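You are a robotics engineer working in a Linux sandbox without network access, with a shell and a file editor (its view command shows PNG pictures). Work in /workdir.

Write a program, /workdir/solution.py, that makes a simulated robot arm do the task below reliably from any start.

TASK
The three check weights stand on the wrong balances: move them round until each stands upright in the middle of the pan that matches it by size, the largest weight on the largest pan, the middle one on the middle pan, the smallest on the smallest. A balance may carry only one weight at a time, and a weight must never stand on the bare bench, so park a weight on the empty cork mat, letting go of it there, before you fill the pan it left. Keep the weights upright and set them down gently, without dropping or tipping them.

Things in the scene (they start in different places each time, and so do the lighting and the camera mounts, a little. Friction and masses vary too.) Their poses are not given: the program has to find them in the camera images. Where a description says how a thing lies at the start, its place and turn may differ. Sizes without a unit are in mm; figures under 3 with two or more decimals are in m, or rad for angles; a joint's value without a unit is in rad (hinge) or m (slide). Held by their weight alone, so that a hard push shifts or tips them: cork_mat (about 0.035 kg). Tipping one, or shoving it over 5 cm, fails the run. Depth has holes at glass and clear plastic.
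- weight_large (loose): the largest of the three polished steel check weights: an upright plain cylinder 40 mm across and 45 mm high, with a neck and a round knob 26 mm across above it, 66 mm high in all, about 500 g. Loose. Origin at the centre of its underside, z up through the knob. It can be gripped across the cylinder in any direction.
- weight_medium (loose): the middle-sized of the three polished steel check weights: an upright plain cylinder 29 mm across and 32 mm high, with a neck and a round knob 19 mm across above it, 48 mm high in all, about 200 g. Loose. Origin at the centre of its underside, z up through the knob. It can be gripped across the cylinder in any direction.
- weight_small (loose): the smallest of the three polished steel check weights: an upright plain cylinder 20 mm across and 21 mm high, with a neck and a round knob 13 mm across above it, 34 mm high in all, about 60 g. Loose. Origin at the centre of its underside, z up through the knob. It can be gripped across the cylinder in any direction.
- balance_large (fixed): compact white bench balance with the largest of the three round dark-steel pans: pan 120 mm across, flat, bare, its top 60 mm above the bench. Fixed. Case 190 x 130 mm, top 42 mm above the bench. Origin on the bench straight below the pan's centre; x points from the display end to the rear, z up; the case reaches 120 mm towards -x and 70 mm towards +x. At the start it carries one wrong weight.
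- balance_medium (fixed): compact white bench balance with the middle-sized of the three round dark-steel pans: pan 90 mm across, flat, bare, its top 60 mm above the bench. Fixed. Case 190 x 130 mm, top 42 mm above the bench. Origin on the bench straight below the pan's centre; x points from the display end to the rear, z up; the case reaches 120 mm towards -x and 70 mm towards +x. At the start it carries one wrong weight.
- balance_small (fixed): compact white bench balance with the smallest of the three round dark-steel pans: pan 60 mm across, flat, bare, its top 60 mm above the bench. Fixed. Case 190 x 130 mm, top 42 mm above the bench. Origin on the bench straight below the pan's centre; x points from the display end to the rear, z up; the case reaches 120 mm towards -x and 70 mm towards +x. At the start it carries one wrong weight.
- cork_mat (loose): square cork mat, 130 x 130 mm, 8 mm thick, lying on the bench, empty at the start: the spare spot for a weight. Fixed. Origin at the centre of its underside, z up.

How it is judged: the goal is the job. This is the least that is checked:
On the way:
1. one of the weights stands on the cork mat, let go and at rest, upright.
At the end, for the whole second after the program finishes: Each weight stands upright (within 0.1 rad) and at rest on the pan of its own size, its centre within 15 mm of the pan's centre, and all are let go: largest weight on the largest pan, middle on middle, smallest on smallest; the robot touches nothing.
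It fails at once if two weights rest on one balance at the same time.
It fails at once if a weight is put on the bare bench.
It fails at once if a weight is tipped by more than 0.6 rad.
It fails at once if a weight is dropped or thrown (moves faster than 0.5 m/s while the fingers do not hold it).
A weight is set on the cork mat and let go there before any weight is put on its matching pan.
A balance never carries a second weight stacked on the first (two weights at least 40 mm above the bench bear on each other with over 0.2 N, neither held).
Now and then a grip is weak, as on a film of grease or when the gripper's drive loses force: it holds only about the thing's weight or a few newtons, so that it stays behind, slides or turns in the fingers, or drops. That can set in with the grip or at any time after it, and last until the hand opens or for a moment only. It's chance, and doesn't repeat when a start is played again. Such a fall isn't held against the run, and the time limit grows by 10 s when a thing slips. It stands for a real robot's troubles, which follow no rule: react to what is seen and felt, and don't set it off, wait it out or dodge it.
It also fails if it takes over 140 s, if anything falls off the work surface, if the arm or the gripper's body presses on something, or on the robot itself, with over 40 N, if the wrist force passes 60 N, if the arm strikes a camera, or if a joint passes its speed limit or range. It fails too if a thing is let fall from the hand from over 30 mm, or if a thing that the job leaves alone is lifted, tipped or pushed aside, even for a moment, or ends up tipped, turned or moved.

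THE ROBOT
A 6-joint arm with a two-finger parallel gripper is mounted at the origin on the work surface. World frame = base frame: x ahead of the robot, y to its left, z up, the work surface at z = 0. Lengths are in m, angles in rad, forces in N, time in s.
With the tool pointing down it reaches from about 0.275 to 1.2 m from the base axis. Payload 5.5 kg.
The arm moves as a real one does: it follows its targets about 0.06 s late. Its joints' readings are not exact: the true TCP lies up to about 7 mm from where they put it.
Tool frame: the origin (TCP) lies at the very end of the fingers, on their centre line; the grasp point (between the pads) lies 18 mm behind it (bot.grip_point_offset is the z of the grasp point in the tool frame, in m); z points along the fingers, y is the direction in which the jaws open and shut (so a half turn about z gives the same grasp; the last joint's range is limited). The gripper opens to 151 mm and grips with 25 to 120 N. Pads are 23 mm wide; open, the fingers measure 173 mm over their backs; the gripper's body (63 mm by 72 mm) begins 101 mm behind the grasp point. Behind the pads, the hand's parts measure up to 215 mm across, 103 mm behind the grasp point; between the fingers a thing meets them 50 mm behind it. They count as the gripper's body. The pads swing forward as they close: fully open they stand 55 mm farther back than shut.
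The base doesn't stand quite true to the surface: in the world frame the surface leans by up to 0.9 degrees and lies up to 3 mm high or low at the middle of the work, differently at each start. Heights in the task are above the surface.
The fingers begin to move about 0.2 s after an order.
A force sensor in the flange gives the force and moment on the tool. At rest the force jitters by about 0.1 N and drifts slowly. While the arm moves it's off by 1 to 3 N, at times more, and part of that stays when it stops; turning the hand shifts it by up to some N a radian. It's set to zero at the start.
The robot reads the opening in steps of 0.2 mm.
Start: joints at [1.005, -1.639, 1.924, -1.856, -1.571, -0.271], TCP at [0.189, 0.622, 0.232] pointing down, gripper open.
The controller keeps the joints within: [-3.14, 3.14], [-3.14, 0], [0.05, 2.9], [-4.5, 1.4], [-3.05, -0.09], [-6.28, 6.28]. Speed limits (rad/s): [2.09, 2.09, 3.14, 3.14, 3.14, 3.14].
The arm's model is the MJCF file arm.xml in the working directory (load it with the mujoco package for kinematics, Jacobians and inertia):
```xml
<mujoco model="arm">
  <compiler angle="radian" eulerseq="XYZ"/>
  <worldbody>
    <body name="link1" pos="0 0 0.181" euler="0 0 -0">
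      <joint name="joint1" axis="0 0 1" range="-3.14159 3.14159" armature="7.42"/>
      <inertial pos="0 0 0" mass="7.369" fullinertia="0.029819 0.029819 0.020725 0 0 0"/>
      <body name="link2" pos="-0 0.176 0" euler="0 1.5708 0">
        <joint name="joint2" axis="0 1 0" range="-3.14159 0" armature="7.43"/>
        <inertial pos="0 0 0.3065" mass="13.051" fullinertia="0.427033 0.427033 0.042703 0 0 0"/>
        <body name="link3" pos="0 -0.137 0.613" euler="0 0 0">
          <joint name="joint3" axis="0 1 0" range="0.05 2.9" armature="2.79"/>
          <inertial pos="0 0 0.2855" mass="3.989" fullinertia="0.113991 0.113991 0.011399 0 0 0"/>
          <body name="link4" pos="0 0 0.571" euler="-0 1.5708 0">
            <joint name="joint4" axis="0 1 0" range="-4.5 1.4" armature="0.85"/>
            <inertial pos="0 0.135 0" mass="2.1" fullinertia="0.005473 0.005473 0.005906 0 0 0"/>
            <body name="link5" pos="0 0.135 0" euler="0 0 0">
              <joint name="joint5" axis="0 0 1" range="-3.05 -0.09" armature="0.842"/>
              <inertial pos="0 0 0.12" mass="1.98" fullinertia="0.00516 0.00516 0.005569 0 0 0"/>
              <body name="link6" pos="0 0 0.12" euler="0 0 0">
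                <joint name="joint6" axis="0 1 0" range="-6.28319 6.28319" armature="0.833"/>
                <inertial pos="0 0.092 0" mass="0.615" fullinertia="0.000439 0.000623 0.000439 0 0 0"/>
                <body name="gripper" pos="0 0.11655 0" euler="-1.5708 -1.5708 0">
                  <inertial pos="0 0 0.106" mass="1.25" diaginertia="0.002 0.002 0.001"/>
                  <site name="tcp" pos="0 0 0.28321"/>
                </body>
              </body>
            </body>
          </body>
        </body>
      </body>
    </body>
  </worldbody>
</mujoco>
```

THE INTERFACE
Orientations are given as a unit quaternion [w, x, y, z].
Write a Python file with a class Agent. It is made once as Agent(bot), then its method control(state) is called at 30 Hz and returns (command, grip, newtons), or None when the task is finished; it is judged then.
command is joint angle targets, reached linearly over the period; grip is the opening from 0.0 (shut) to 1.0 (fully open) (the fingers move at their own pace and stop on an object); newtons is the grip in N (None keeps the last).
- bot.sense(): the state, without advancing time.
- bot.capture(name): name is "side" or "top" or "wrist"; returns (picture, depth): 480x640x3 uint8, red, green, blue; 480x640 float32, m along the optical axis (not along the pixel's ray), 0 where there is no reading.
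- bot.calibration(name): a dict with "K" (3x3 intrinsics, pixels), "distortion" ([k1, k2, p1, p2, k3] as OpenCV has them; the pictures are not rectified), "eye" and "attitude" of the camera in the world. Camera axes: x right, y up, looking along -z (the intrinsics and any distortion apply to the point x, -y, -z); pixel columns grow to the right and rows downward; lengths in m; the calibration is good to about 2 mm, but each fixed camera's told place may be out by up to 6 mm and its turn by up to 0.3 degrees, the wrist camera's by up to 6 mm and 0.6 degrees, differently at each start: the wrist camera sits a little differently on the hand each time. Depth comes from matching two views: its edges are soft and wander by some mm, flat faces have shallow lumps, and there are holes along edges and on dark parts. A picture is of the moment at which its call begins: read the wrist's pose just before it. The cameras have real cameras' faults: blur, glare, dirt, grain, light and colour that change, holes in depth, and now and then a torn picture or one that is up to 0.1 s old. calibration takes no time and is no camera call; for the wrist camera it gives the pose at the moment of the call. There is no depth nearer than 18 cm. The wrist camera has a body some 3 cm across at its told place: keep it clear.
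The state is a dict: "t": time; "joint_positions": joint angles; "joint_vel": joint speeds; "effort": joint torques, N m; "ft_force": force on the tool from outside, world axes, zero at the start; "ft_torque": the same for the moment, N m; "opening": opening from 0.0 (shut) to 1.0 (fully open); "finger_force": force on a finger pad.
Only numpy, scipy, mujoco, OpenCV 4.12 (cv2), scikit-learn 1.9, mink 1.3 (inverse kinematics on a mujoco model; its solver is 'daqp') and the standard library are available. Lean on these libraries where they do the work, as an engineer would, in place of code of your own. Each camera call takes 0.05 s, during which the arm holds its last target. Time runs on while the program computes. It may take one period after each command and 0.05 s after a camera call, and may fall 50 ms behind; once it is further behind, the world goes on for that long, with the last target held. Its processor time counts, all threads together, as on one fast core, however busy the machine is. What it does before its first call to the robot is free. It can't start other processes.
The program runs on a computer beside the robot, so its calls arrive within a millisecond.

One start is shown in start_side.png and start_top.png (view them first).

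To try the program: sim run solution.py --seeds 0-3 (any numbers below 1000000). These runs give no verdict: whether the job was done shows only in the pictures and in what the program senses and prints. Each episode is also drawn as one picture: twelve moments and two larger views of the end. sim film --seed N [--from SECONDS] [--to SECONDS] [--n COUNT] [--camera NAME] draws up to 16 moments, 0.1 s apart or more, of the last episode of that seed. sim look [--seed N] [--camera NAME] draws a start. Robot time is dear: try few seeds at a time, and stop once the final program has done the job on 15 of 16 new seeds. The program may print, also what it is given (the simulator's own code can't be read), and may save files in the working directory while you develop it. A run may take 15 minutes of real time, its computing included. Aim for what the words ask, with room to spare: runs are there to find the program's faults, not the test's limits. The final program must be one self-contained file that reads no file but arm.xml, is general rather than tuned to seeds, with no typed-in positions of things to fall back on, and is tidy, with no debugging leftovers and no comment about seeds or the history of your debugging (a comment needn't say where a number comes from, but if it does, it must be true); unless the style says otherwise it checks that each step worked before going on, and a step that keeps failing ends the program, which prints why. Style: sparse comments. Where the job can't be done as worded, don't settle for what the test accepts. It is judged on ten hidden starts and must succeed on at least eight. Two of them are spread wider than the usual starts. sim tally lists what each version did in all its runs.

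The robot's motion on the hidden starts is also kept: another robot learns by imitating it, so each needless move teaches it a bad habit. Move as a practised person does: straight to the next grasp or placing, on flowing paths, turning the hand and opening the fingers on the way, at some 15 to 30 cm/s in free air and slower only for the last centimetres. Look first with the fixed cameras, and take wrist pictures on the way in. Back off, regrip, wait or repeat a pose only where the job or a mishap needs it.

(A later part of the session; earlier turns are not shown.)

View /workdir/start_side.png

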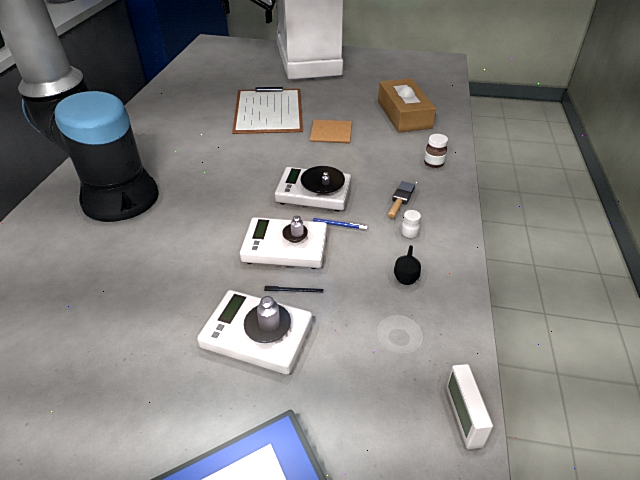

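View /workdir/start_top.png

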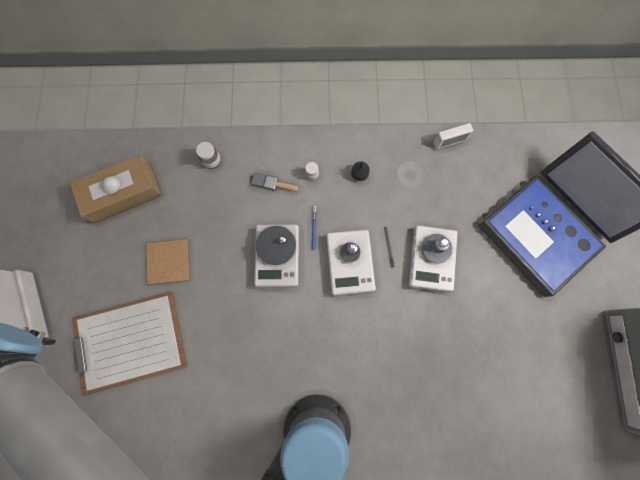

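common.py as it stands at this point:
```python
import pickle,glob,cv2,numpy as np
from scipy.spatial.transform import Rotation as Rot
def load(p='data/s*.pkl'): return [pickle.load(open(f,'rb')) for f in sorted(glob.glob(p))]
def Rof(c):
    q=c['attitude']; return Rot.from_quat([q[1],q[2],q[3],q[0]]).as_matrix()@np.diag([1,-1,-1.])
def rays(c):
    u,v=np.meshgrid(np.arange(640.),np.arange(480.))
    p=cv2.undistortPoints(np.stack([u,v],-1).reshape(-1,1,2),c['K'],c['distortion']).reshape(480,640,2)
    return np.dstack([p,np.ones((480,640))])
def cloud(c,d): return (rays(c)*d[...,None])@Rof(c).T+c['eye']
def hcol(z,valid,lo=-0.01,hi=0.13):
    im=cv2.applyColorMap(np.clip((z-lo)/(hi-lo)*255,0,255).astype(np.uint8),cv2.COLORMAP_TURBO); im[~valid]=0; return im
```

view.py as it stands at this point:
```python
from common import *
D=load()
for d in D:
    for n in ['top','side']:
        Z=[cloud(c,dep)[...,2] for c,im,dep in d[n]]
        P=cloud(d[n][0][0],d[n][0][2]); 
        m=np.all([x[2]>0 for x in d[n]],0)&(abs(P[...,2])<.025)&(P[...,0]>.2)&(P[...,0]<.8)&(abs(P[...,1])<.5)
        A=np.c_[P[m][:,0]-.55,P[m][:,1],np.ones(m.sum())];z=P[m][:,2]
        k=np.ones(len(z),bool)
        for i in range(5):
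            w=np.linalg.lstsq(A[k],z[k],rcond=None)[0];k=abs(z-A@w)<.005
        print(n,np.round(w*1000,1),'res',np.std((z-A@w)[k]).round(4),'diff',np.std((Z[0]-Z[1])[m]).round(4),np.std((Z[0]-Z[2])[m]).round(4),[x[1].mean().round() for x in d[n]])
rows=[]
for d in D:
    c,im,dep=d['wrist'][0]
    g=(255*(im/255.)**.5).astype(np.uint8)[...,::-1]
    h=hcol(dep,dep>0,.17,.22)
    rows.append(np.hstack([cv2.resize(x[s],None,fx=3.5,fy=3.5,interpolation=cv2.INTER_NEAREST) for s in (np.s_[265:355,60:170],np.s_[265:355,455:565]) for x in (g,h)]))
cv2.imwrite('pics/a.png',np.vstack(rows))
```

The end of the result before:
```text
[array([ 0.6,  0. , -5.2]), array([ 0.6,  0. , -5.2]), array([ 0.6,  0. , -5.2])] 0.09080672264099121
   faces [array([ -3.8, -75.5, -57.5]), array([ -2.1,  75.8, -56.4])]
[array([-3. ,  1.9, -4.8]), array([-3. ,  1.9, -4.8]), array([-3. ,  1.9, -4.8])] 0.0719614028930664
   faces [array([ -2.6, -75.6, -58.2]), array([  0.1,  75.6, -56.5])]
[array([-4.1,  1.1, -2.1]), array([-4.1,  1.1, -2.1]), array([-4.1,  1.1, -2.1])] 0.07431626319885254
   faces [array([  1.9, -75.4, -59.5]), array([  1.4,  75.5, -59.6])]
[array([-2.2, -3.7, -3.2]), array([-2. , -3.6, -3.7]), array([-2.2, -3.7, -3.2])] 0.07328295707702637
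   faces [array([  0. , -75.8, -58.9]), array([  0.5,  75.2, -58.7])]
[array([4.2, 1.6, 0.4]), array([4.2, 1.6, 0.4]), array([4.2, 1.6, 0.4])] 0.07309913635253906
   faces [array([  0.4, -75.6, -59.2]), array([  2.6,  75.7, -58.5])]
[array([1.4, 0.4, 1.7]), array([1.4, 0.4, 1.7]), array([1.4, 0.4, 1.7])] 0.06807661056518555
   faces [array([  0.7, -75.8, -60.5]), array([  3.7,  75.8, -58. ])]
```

```bash
cd /workdir; cat > src/e_motion.py <<'E'

class Arm:
    def __init__(self):
        model = mujoco.MjModel.from_xml_path("arm.xml")
        self.measured, self.planned = mink.Configuration(model), mink.Configuration(model)
        self.task = mink.FrameTask("tcp", "site", position_cost=1.0, orientation_cost=0.5)
        self.limits = [mink.ConfigurationLimit(model, min_distance_from_limits=0.02)]

    def pose(self, joints):
        self.measured.update(joints)
        tcp = self.measured.get_transform_frame_to_world("tcp", "site")
        return tcp.translation().copy(), tcp.rotation().as_matrix()

    def solve(self, position, rotation):
        """Next joint targets towards the pose, kept well within the speed limits."""
        before = self.planned.q
        self.task.set_target(mink.SE3.from_rotation_and_translation(mink.SO3.from_matrix(rotation), position))
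        for _ in range(3):
            velocity = mink.solve_ik(self.planned, [self.task], DT, "daqp", 1e-6, limits=self.limits)
            self.planned.integrate_inplace(velocity, DT)
        step = self.planned.q - before
        self.planned.update(before + step / max(1.0, np.abs(step).max() / (1.6 * DT)))
        return self.planned.q


def pointing_down(yaw):
    """Tool attitude with the camera side (tool x) towards yaw."""
    c, s = np.cos(yaw), np.sin(yaw)
    return np.array([[c, s, 0], [s, -c, 0], [0, 0, -1.0]])


def azimuth(point):
    return np.arctan2(point[1], point[0])


def line(a, b):
    return np.linspace(a, b, max(2, int(np.linalg.norm(b - a) / 0.001) + 1))


def bezier(a, b, c, d):
    t = np.linspace(0, 1, 300)[:, None]
    return (1 - t) ** 3 * a + 3 * t * (1 - t) ** 2 * b + 3 * t * t * (1 - t) * c + t ** 3 * d


def timed(points, end_speed=0.0, top_speed=0.28, acceleration=0.7):
    """Resample a path at the control rate, easing off in bends and towards the end."""
    length = np.r_[0, np.cumsum(np.linalg.norm(np.diff(points, axis=0), axis=1))]
    if length[-1] < 0.001:
        return points[-1:]
    s = np.linspace(0, length[-1], max(9, int(length[-1] / 0.001)))
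    points = np.column_stack([np.interp(s, length, column) for column in points.T])
    bend = np.linalg.norm(np.gradient(np.gradient(points, s, axis=0), s, axis=0), axis=1)
    limit = np.minimum(top_speed, np.sqrt(acceleration / (ndimage.uniform_filter1d(bend, 9) + 1e-6)))
    limit = np.minimum(limit, max(end_speed, 0.012) + 4.0 * (s[-1] - s))
    limit[0], limit[-1] = 0.0, end_speed
    gain = 2 * acceleration * s
    squared = np.minimum.accumulate(limit ** 2 - gain) + gain
    squared = np.minimum.accumulate((squared + gain)[::-1])[::-1] - gain
    speed = np.sqrt(np.maximum(squared, 0))
    time = np.r_[0, np.cumsum(2 * np.diff(s) / (speed[1:] + speed[:-1]))]
    ticks = np.linspace(0, time[-1], int(np.ceil(time[-1] / DT)) + 1)
    covered = np.interp(ticks, time, s)
    if len(covered) > 4:
        covered[1:-1] = np.convolve(covered, [0.25, 0.5, 0.25], "valid")
    return np.column_stack([np.interp(covered[1:], s, column) for column in points.T])

E
cat > src/x_explore.py <<'E'

class Agent:
    def __init__(self, bot):
        self.bot=bot; self.arm=Arm(); self.script=self.run(); self.gap=MAX_GAP; self.N=40.
    def control(self,state):
        self.state=state
        return next(self.script,None)
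    def tick(self,p=None,R=None):
        if p is not None: self.p=p
        if R is not None: self.R=R
        return self.arm.solve(self.p,self.R), self.gap/MAX_GAP, self.N
    def wait(self,t):
        for _ in range(round(t/DT)): yield self.tick()
    def look(self):
        st=self.bot.sense(); R,e=Camera.pose_of(self.bot.calibration('wrist'))
        im,dep=self.bot.capture('wrist')
        p,T=self.arm.pose(st['joint_positions'])
        return self.wrist.cloud(dep,(R,e-T@self.mount))
    def path(self,goal,zl,zd,a=0.07):
        A=np.r_[self.p[:2],zl];B=np.r_[goal[:2],zd]
        top=max(zl,zd,0.15)+0.03
        return np.vstack([line(self.p,A),bezier(A,np.r_[A[:2],top],np.r_[B[:2],top],B),line(B,goal)])
    def go(self,pts,hook=None,end=0.):
        pts=timed(pts,end); y0=azimuth(self.R[:,0]);y1=azimuth(pts[-1]);self.shift=np.zeros(3);a=np.zeros(3);b=np.zeros(3)
        d0=flat_distance(pts[0],pts[-1])+1e-6
        for p in pts:
            if hook and hook(p,pts[-1]): return
            a+=.3*(self.shift-a);b+=.3*(a-b)
            yield self.tick(p+b,pointing_down(y1+(y0-y1)*flat_distance(p,pts[-1])/d0))
    def run(self):
        bot=self.bot
        self.top=Camera(bot.calibration('top'));self.wrist=Camera(bot.calibration('wrist'))
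        o=Overview(self.top,[bot.capture('top') for _ in range(3)])
        pans=o.find_pans();W=o.find_weights(pans);mat=o.find_mat()
        q=bot.sense()['joint_positions'];self.arm.planned.update(q);self.p,self.R=self.arm.pose(q)
        self.mount=mount_error(self.wrist,(self.p,self.R),MAX_GAP,bot.capture('wrist')[0]);print('mount',self.mount)
        LOG['scene']=dict(pans={k:v.centre.copy() for k,v in pans.items()},W={k:v.base.copy() for k,v in W.items()},mat=mat.centre.copy(),mount=self.mount)
        zl=self.p[2]
        for i,(n,dst) in enumerate([('medium',mat),('small',pans['small']),('large',pans['large']),('medium',pans['medium'])]):
            w=W[n];r,hc,rk,H=SHAPE[n];self.gap=2*r+.036
            lift=0.007-pad_setback(2*r)
            goal=w.base+UP*lift;marks=[.2,.14,.10,.07,.04];prior=w.base.copy()
            def hook(p,g):
                if marks and np.linalg.norm(p-g)<marks[0]:
                    marks.pop(0);LOG['tags'].append((len(LOG['frames']),'pick',n,w.spot.name,w.spot.centre.copy(),prior))
                    P=self.look().reshape(-1,3);P=P[flat_distance(P,w.base)<.035]
                    z=P[(abs(P[:,2]-w.base[2])<.009)&(flat_distance(P,w.spot.centre)<w.spot.radius),2]
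                    if len(z)<50: return
                    z=np.median(z);K=P[(P[:,2]>z+H-.006)&(P[:,2]<z+H+.004)]
                    if len(K)<20: return
                    b=np.r_[K[:,:2].mean(0),z];print(n,(b*1000).round(1),((b-prior)*1000).round(1))
                    if len(marks)>=1: w.base=b;self.shift=b-prior
            yield from self.go(self.path(goal,zl,w.base[2]+H+.02),hook)
            off=w.base-prior
            w.spot.centre=w.spot.centre+off
            if i==0: mat.centre=mat.centre+off
            self.gap=0
            yield from self.wait(1.2)
            print(n,'opening',self.state['opening']*151,self.state['finger_force'],self.state['t'])
            goal=dst.centre+UP*(lift+.005);marks=[.2,.1,.04];first=[1]
            def hook(p,g):
                if (marks and np.linalg.norm(p-g)<marks[0]):
                    marks.pop(0);LOG['tags'].append((len(LOG['frames']),'place',n,dst.name,dst.centre.copy(),None));self.look()
            yield from self.go(self.path(goal,self.p[2]+.02,goal[2]+.025),hook,.012)
            f0=self.state['ft_force'][2]
            for _ in range(40):
                if self.state['ft_force'][2]-f0>4: break
                yield self.tick(self.p-UP*.012*DT)
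            print('contact',(self.arm.pose(self.state['joint_positions'])[0][2]-dst.centre[2]-lift)*1000,self.state['t'])
            yield from self.wait(.3)
            self.gap=2*r+.036
            yield from self.wait(.7)
            w.base=dst.centre.copy();w.spot=dst;zl=w.base[2]+H+.01
        yield from self.go(line(self.p,self.p+UP*.1))
        self.gap=0.
        c=pans['large'].centre+[-.042,0,0]
        yield from self.go(self.path(c+UP*.012,self.p[2],.15),None,.008)
        f0=self.state['ft_force'][2]
        for _ in range(90):
            if self.state['ft_force'][2]-f0>3: break
            yield self.tick(self.p-UP*.008*DT)
        print('touch',(self.arm.pose(self.state['joint_positions'])[0][2]-c[2])*1000,'slope',-.042*o.plane[0]*1000)
        yield from self.go(line(self.p,self.p+UP*.1))
E
cat > src/z_log.py <<'E'

import pickle, time as _time, os as _os
LOG=dict(frames=[],states=[],tags=[])
class _Bot:
    def __init__(s,b): s.b=b; s.grip_point_offset=b.grip_point_offset
    def sense(s): return s.b.sense()
    def calibration(s,n): return s.b.calibration(n)
    def capture(s,n):
        st,c=s.b.sense(),s.b.calibration(n); r=s.b.capture(n); LOG['frames'].append((n,st,c,r[0],r[1])); return r
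_Agent=Agent
class Agent(_Agent):
    def __init__(s,bot): super().__init__(_Bot(bot)); s._name=f'runs/r{_time.time():.3f}.pkl'
    def control(s,st):
        try: r=super().control(st)
        except BaseException: s._dump(); raise
        LOG['states'].append((st,r))
        if r is None: s._dump()
        return r
    def _dump(s):
        print('log',s._name); pickle.dump(LOG,open(s._name,'wb'))
E
mkdir -p runs; cat src/a_head.py src/b_survey.py src/c_mount.py src/e_motion.py src/x_explore.py src/z_log.py > explore.py; sim run explore.py --seeds 0-2
```

```text
seed 0: stopped at 40.34 s: the program stopped with an error, or used up its computing time (40.34 s, 0.38 s of it while the program computed)
  peaks (forces smoothed over 0.04 s; joint_speed as a share of its limit): {'wrist_N': 19.38, 'joint_speed': 0.24}
  printed:
    Traceback (most recent call last):
      File "/workdir/explore.py", line 419, in control
        if r is None: s._dump()
                      ~~~~~~~^^
      File "/workdir/explore.py", line 422, in _dump
        print('log',s._name); pickle.dump(LOG,open(s._name,'wb'))
                              ~~~~~~~~~~~^^^^^^^^^^^^^^^^^^^^^^^^
    OSError: [Errno 27] File too large
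    mount [-0.00298582  0.00192353 -0.00484855]
    medium [590.4 343.7  66. ] [-3.4 -0.   2. ]
    medium [590.9 344.5  66.4] [-2.9  0.8  2.3]
    medium [591.8 344.1  66.6] [-2.   0.4  2.5]
    medium [591.4 344.3  66.8] [-2.4  0.6  2.7]
    medium [592.2 344.1  66.6] [-1.6  0.3  2.6]
    medium opening 26.867586206896558 40.86200604406841 5.0583
    contact 0.4154475544539014 7.9083
    small [ 592.2 -109.7   62.2] [-2.  -5.6  2.7]
    small [ 591.8 -108.1   62.4] [-2.4 -3.9  2.9]
    small [ 592.5 -110.    62.5] [-1.7 -5.8  3. ]
    small [ 592.8 -108.8   62.5] [-1.4 -4.6  3. ]
    small opening 16.70612732095491 40.34338898956776 12.5583
    contact 0.3520583630042184 15.9417
    large [ 560.6 -370.    59.9] [-1.4 -1.5  3. ]
    large [ 560.5 -370.9   60.3] [-1.5 -2.4  3.4]
    large [ 560.4 -373.    60.5] [-1.6 -4.4  3.6]
    large [ 560.  -373.8   60.8] [-2.  -5.2  3.9]
    large [ 561.5 -375.7   60.6] [-0.5 -7.2  3.7]
    large opening 38.57909814323608 41.86985320178792 22.625
    contact 0.4224979432569031 25.3083
    medium [623.1  60.8  12.8] [-2.5 -7.7  0.8]
    medium [625.2  68.5  12.3] [-0.4 -0.   0.3]
    medium [626.4  70.2  12.3] [0.8 1.6 0.3]
    medium [626.5  69.1  12.2] [0.9 0.5 0.2]
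    medium [627.4  68.4  12.2] [ 1.8 -0.2  0.2]
    medium opening 27.039814323607427 39.43173887792414 30.1583
    contact 0.3750995119992306 33.5417
    touch 2.331926782198235 slope 0.05165102872097708
    log runs/r1799217766.199.pkl
seed 1: stopped at 42.59 s: the program stopped with an error, or used up its computing time (42.59 s, 0.39 s of it while the program computed)
  peaks (forces smoothed over 0.04 s; joint_speed as a share of its limit): {'wrist_N': 16.17, 'joint_speed': 0.32}
  printed:
    Traceback (most recent call last):
      File "/workdir/explore.py", line 419, in control
        if r is None: s._dump()
                      ~~~~~~~^^
      File "/workdir/explore.py", line 422, in _dump
        print('log',s._name); pickle.dump(LOG,open(s._name,'wb'))
                              ~~~~~~~~~~~^^^^^^^^^^^^^^^^^^^^^^^^
    OSError: [Errno 27] File too large
    mount [-0.00217614 -0.00365494 -0.00315107]
    medium [ 531.2 -116.6   61.6] [  5.2 -12.9  -2.9]
    medium [ 531.4 -117.1   61.4] [  5.4 -13.3  -3.2]
    medium [ 531.8 -117.3   61.5] [  5.7 -13.6  -3.1]
    medium [ 532.1 -118.5   61.6] [  6.  -14.8  -2.9]
    medium [ 532.8 -118.3   61.3] [  6.7 -14.6  -3.2]
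    medium opening 26.867586206896558 40.42971982453537 6.1417
    contact -2.141374719295105 9.5583
    small [ 551.6 -370.2   61.7] [  1.1 -12.9  -1.5]
    small [ 551.9 -371.    61.8] [  1.4 -13.7  -1.4]
    small [ 551.4 -370.9   61.8] [  1.  -13.6  -1.4]
    small [ 550.8 -371.1   61.8] [  0.3 -13.8  -1.4]
    small [ 551.9 -371.7   61.9] [  1.4 -14.4  -1.3]
    small opening 16.70612732095491 40.524369701743126 15.8083
    contact 0.013732079245174465 18.525
    large [551.4  94.1  61.2] [  8.5 -14.7  -4.1]
    large [552.6  97.2  61. ] [  9.7 -11.6  -4.3]
    large [553.3  98.4  60.9] [ 10.4 -10.4  -4.4]
    large [553.7  99.1  60.9] [10.8 -9.7 -4.4]
    large [553.9  98.9  60.8] [11.  -9.8 -4.5]
    large opening 38.57909814323608 41.35824121027326 23.475
    contact 0.45161789491451104 26.7917
    medium [457.2 259.6   9.5] [-0.8 -1.7 -3. ]
    medium [458.  260.    9.5] [-0.  -1.3 -3. ]
    medium [457.9 260.8   9.6] [-0.1 -0.5 -2.9]
    medium [458.1 260.8   9.7] [ 0.1 -0.4 -2.9]
    medium [458.3 261.7   9.6] [ 0.3  0.5 -2.9]
    medium opening 27.039814323607427 39.30610970416495 33.175
    contact 0.25310676477504396 35.7583
    touch 7.717780414112307 slope 0.5855495922158155
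    log runs/r1799217766.132.pkl
seed 2: stopped at 40.55 s: the program stopped with an error, or used up its computing time (40.55 s, 0.42 s of it while the program computed)
  peaks (forces smoothed over 0.04 s; joint_speed as a share of its limit): {'wrist_N': 18.25, 'joint_speed': 0.27}
  printed:
    Traceback (most recent call last):
      File "/workdir/explore.py", line 419, in control
        if r is None: s._dump()
                      ~~~~~~~^^
      File "/workdir/explore.py", line 422, in _dump
        print('log',s._name); pickle.dump(LOG,open(s._name,'wb'))
                              ~~~~~~~~~~~^^^^^^^^^^^^^^^^^^^^^^^^
    OSError: [Errno 27] File too large
    mount [-0.00414187  0.00111327 -0.00214209]
    medium [552.6 364.5  66.4] [-1.4 -0.3  0.3]
    medium [552.9 363.9  65.7] [-1.1 -0.9 -0.4]
    medium [554.  364.1  65.5] [-0.  -0.8 -0.5]
    medium [553.6 363.8  65.2] [-0.4 -1.1 -0.9]
    medium [553.8 364.   65.1] [-0.3 -0.9 -1. ]
    medium opening 26.867586206896558 40.79129017330075 4.9333
    contact 0.745819499295283 9.25
    small [ 537.7 -144.4   57.6] [-7.8 -7.3 -3.1]
    small [ 537.4 -144.1   58.4] [-8.1 -7.1 -2.3]
    small [ 538.3 -143.    58.8] [-7.2 -6.  -1.8]
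    small [ 538.2 -142.5   59.3] [-7.3 -5.5 -1.4]
    small [ 538.1 -141.3   59.2] [-7.4 -4.3 -1.5]
    small opening 16.70612732095491 40.414661541581154 14.0667
    contact 0.362520998048752 17.6167
    large [533.4 128.2  64.4] [0.7 3.  1.2]
    large [538.3 130.9  62.7] [ 5.6  5.7 -0.5]
    large [534.2 125.4  62.2] [ 1.5  0.2 -0.9]
    large [534.7 125.1  62.2] [ 2. -0. -1.]
    large opening 38.57909814323608 41.239577857777476 22.6
    contact 0.9001177963955587 25.2167
    medium [ 455.5 -342.2    6.7] [-0.1 -1.1  2. ]
    medium [ 455.9 -340.9    5.8] [0.3 0.2 1.2]
    medium [ 455.6 -342.4    5.3] [-0.  -1.3  0.6]
    medium [ 455.7 -342.2    5. ] [ 0.1 -1.1  0.3]
    medium [ 456.1 -342.4    4.9] [ 0.5 -1.3  0.2]
    medium opening 26.867586206896558 39.54178893977694 30.2667
    contact 0.2505873398569091 33.75
    touch 1.8739026308834394 slope -0.21433231598289323
    log runs/r1799217766.137.pkl
seed 0 drawn, picture: /workdir/pics/film_9_0.png
seed 1 drawn, picture: /workdir/pics/film_9_1.png
seed 2 drawn, picture: /workdir/pics/film_9_2.png
3 run
```

```bash
cd /workdir; ls -l runs; df -h . | tail -1
```

View /workdir/pics/film_9_1.png

```text
total 196608
-rw-r--r-- 1 agent agent 67108864 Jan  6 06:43 r1799217766.132.pkl
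-rw-r--r-- 1 agent agent 67108864 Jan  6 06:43 r1799217766.137.pkl
-rw-r--r-- 1 agent agent 67108864 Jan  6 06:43 r1799217766.199.pkl
/dev/vda        252G  2.1G   80G   3% /
```

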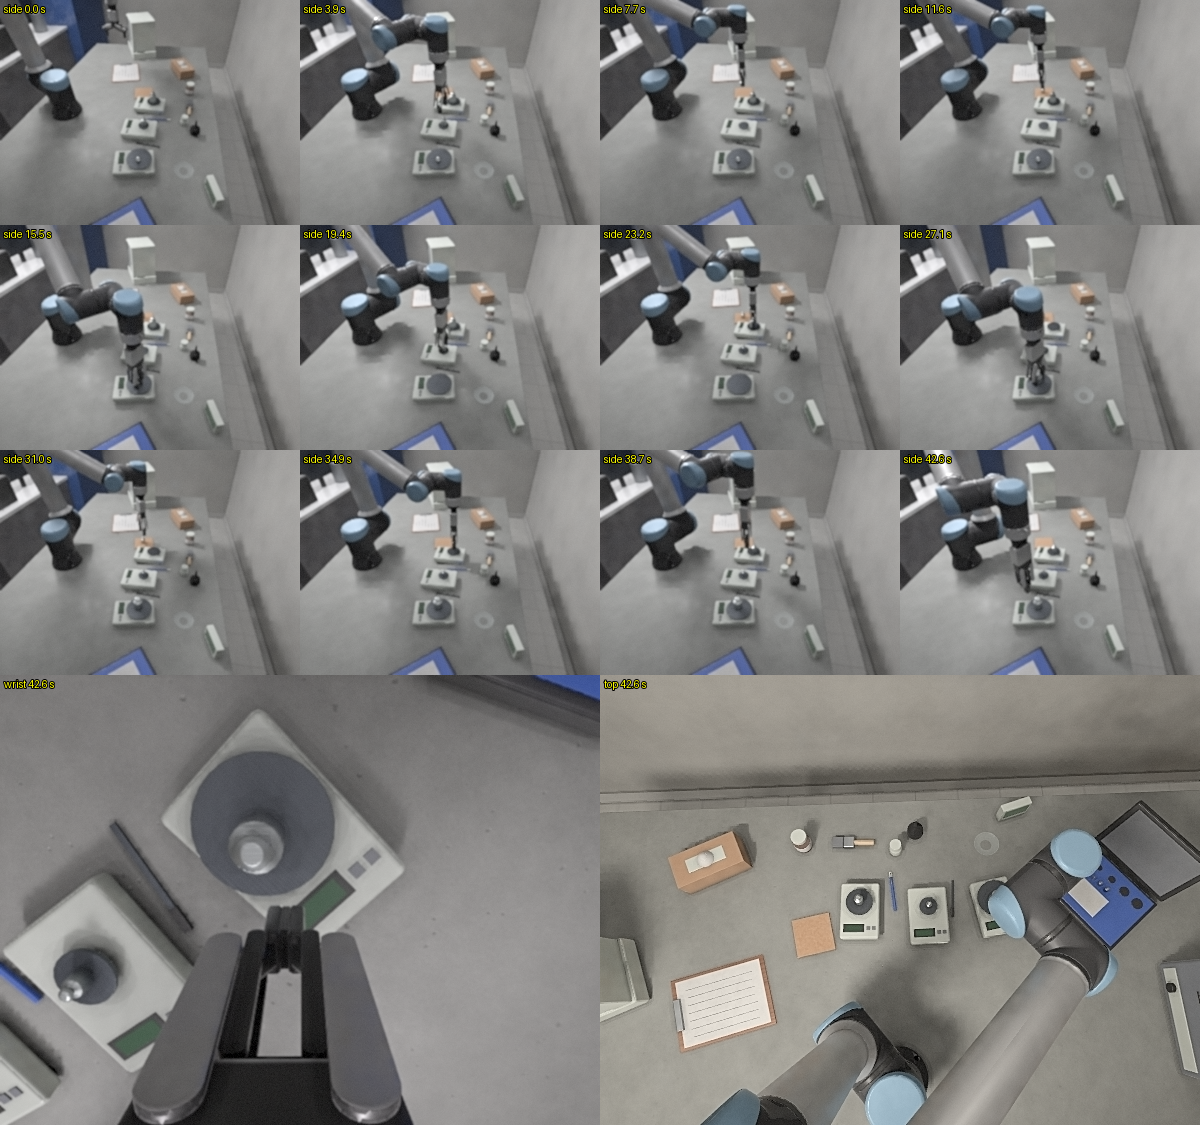

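```bash
cd /workdir; cat > salvage.py <<'E'
import pickle,glob,numpy as np,cv2
for i,f in enumerate(sorted(glob.glob('runs/r*.pkl'))):
    u=pickle._Unpickler(open(f,'rb'))
    try: u.load()
    except Exception as e: pass
    fr=[x for s in u.metastack+[u.stack] for x in s if isinstance(x,tuple) and len(x)==5 and isinstance(x[0],str)]
    print(f,len(fr)); pickle.dump(fr,open(f'data/e{i}.pkl','wb'))
E
python salvage.py; rm runs/*
python - <<'E'
import re
s=open('src/z_log.py').read()
s=s.replace("LOG['frames'].append((n,st,c,r[0],r[1]))","LOG['frames'].append((n,st,c,r[0],r[1]))")
s=s.replace("print('log',s._name); pickle.dump(LOG,open(s._name,'wb'))","""print('log',s._name); fr=LOG.pop('frames'); pickle.dump(LOG,open(s._name,'wb'))
        for i in range(0,len(fr),25): pickle.dump(fr[i:i+25],open(s._name+f'.f{i//25:02d}','wb'))""")
open('src/z_log.py','w').write(s)
E
cat > view.py <<'E'
from common import *
fr=pickle.load(open('data/e1.pkl','rb'))[4:]
ims=[]
for n,st,c,im,dep in fr[:24]:
    P=cloud(c,dep);s=np.s_[70:370,170:470]
    a=np.ascontiguousarray(im[s][...,::-1]);cv2.putText(a,'%.2f'%st['t'],(5,15),0,.5,(0,255,255))
    ims.append(np.hstack([a,hcol(P[...,2],dep>0,0,.2)[s]]))
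cv2.imwrite('pics/a.png',np.vstack([np.hstack(ims[i:i+3]) for i in range(0,21,3)]))
E
python view.py
```

View /workdir/pics/a.png

```text
runs/r1799217766.132.pkl 31
runs/r1799217766.137.pkl 31
runs/r1799217766.199.pkl 31
```

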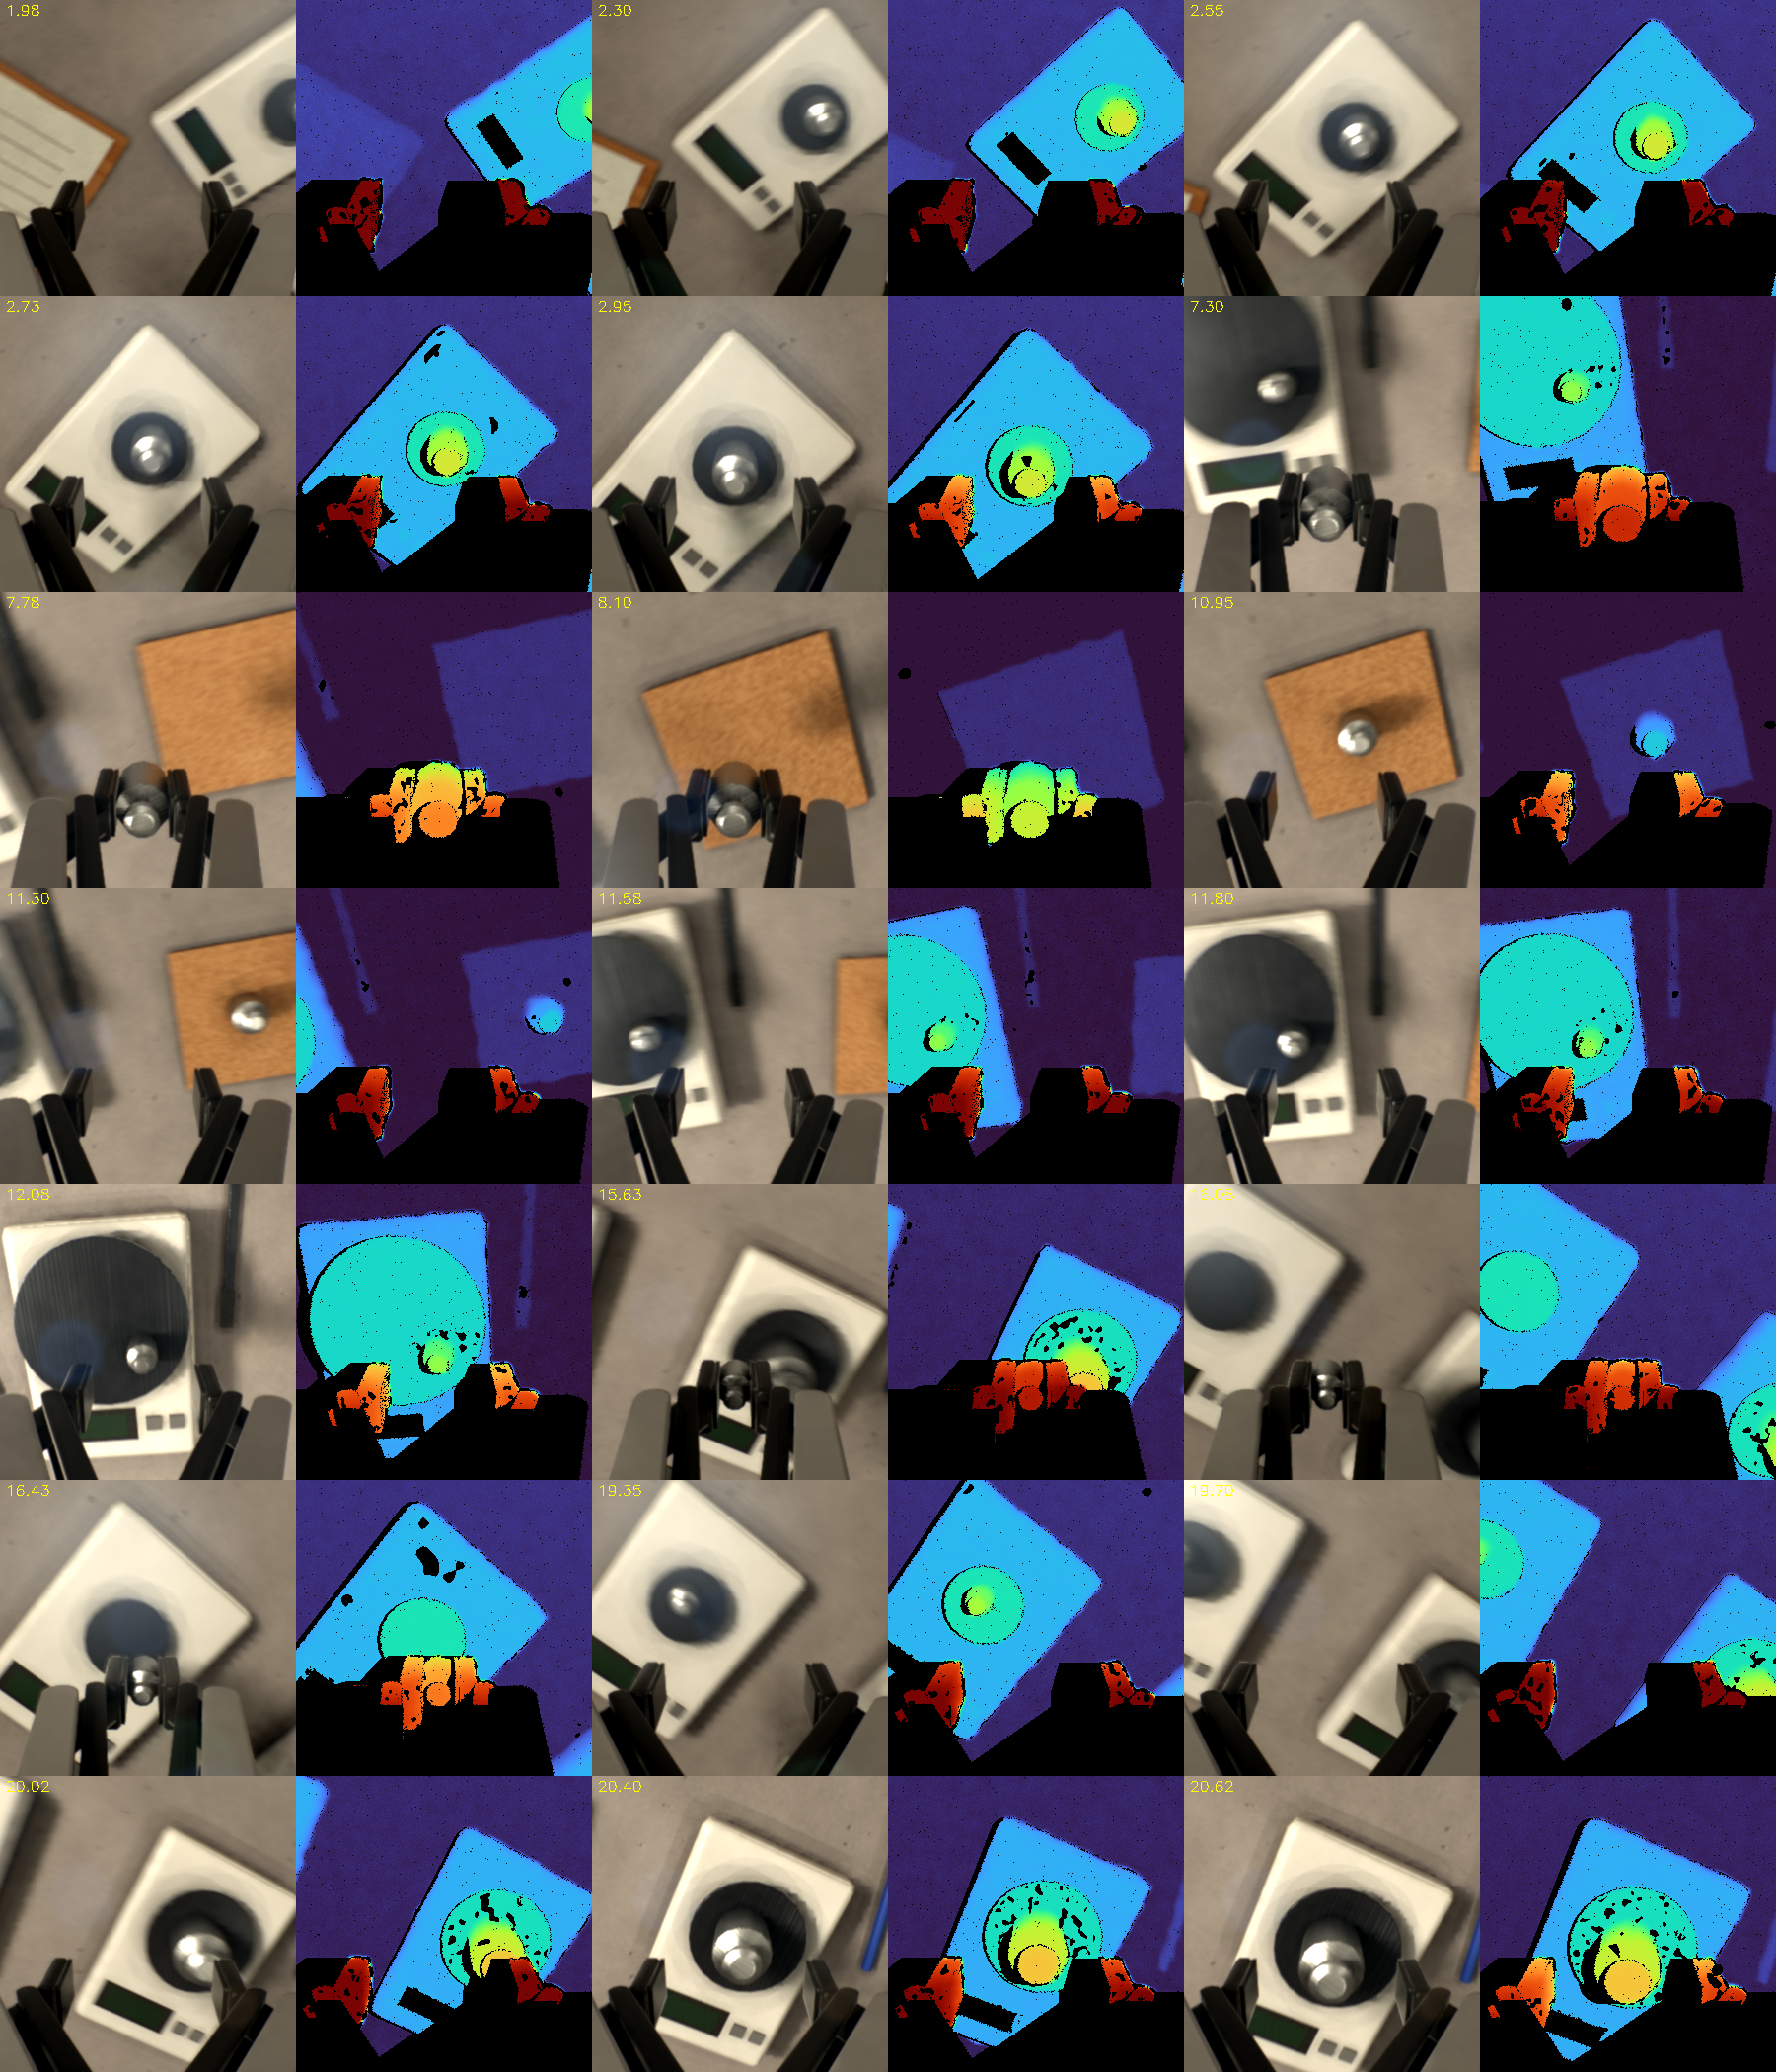

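```bash
cd /workdir; cat > view.py <<'E'
from common import *
exec(open('src/a_head.py').read())
img=np.full((900,1800,3),255,np.uint8)
for k,(n,idx,g) in enumerate([('medium',[3,4],(.5538,.364,.065)),('small',[12],(.538,-.1413,.059)),('large',[19,20],(.5347,.125,.062))]):
  fr=pickle.load(open('data/e1.pkl','rb'))[4:]
  for i in idx:
    _,st,c,im,dep=fr[i];P=cloud(c,dep)[dep>0];P=P[flat_distance(P,g)<.03];r,hc,rk,H=SHAPE[n]
    z=np.median(P[abs(P[:,2]-g[2])<.008,2]);P=P[P[:,2]<z+H+.005];xy=P[P[:,2]>z+H-.004,:2].mean(0)
    B=P[(P[:,2]>z+.005)&(P[:,2]<z+hc-.004)]
    print(n,z,np.median(flat_distance(B,xy)),P[:,2].max()-z)
    for a,b in zip(flat_distance(P,xy),P[:,2]-z): cv2.circle(img,(int(k*600+50+a*12000),int(860-b*12000)),1,(200,0,0),-1)
  for a in range(0,35,5): cv2.line(img,(k*600+50+a*12,0),(k*600+50+a*12,900),(0,180,0),1)
for b in range(0,75,5): cv2.line(img,(0,860-b*12),(1800,860-b*12),(0,180,0),1);cv2.putText(img,str(b),(0,860-b*12),0,.5,0)
cv2.imwrite('pics/a.png',img)
E
python view.py
```

View /workdir/pics/a.png

```text
medium 0.06724712662907639 0.014201126816544448 0.04998684402603332
medium 0.06718588468342832 0.013503028165863094 0.049966410266282096
small 0.061362763778729346 0.009963469445202176 0.036558404921532506
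large 0.06446292479185317 0.018985590701805777 0.06755032956930748
large 0.06432570712980981 0.01846483612471766 0.06746405631008584
```

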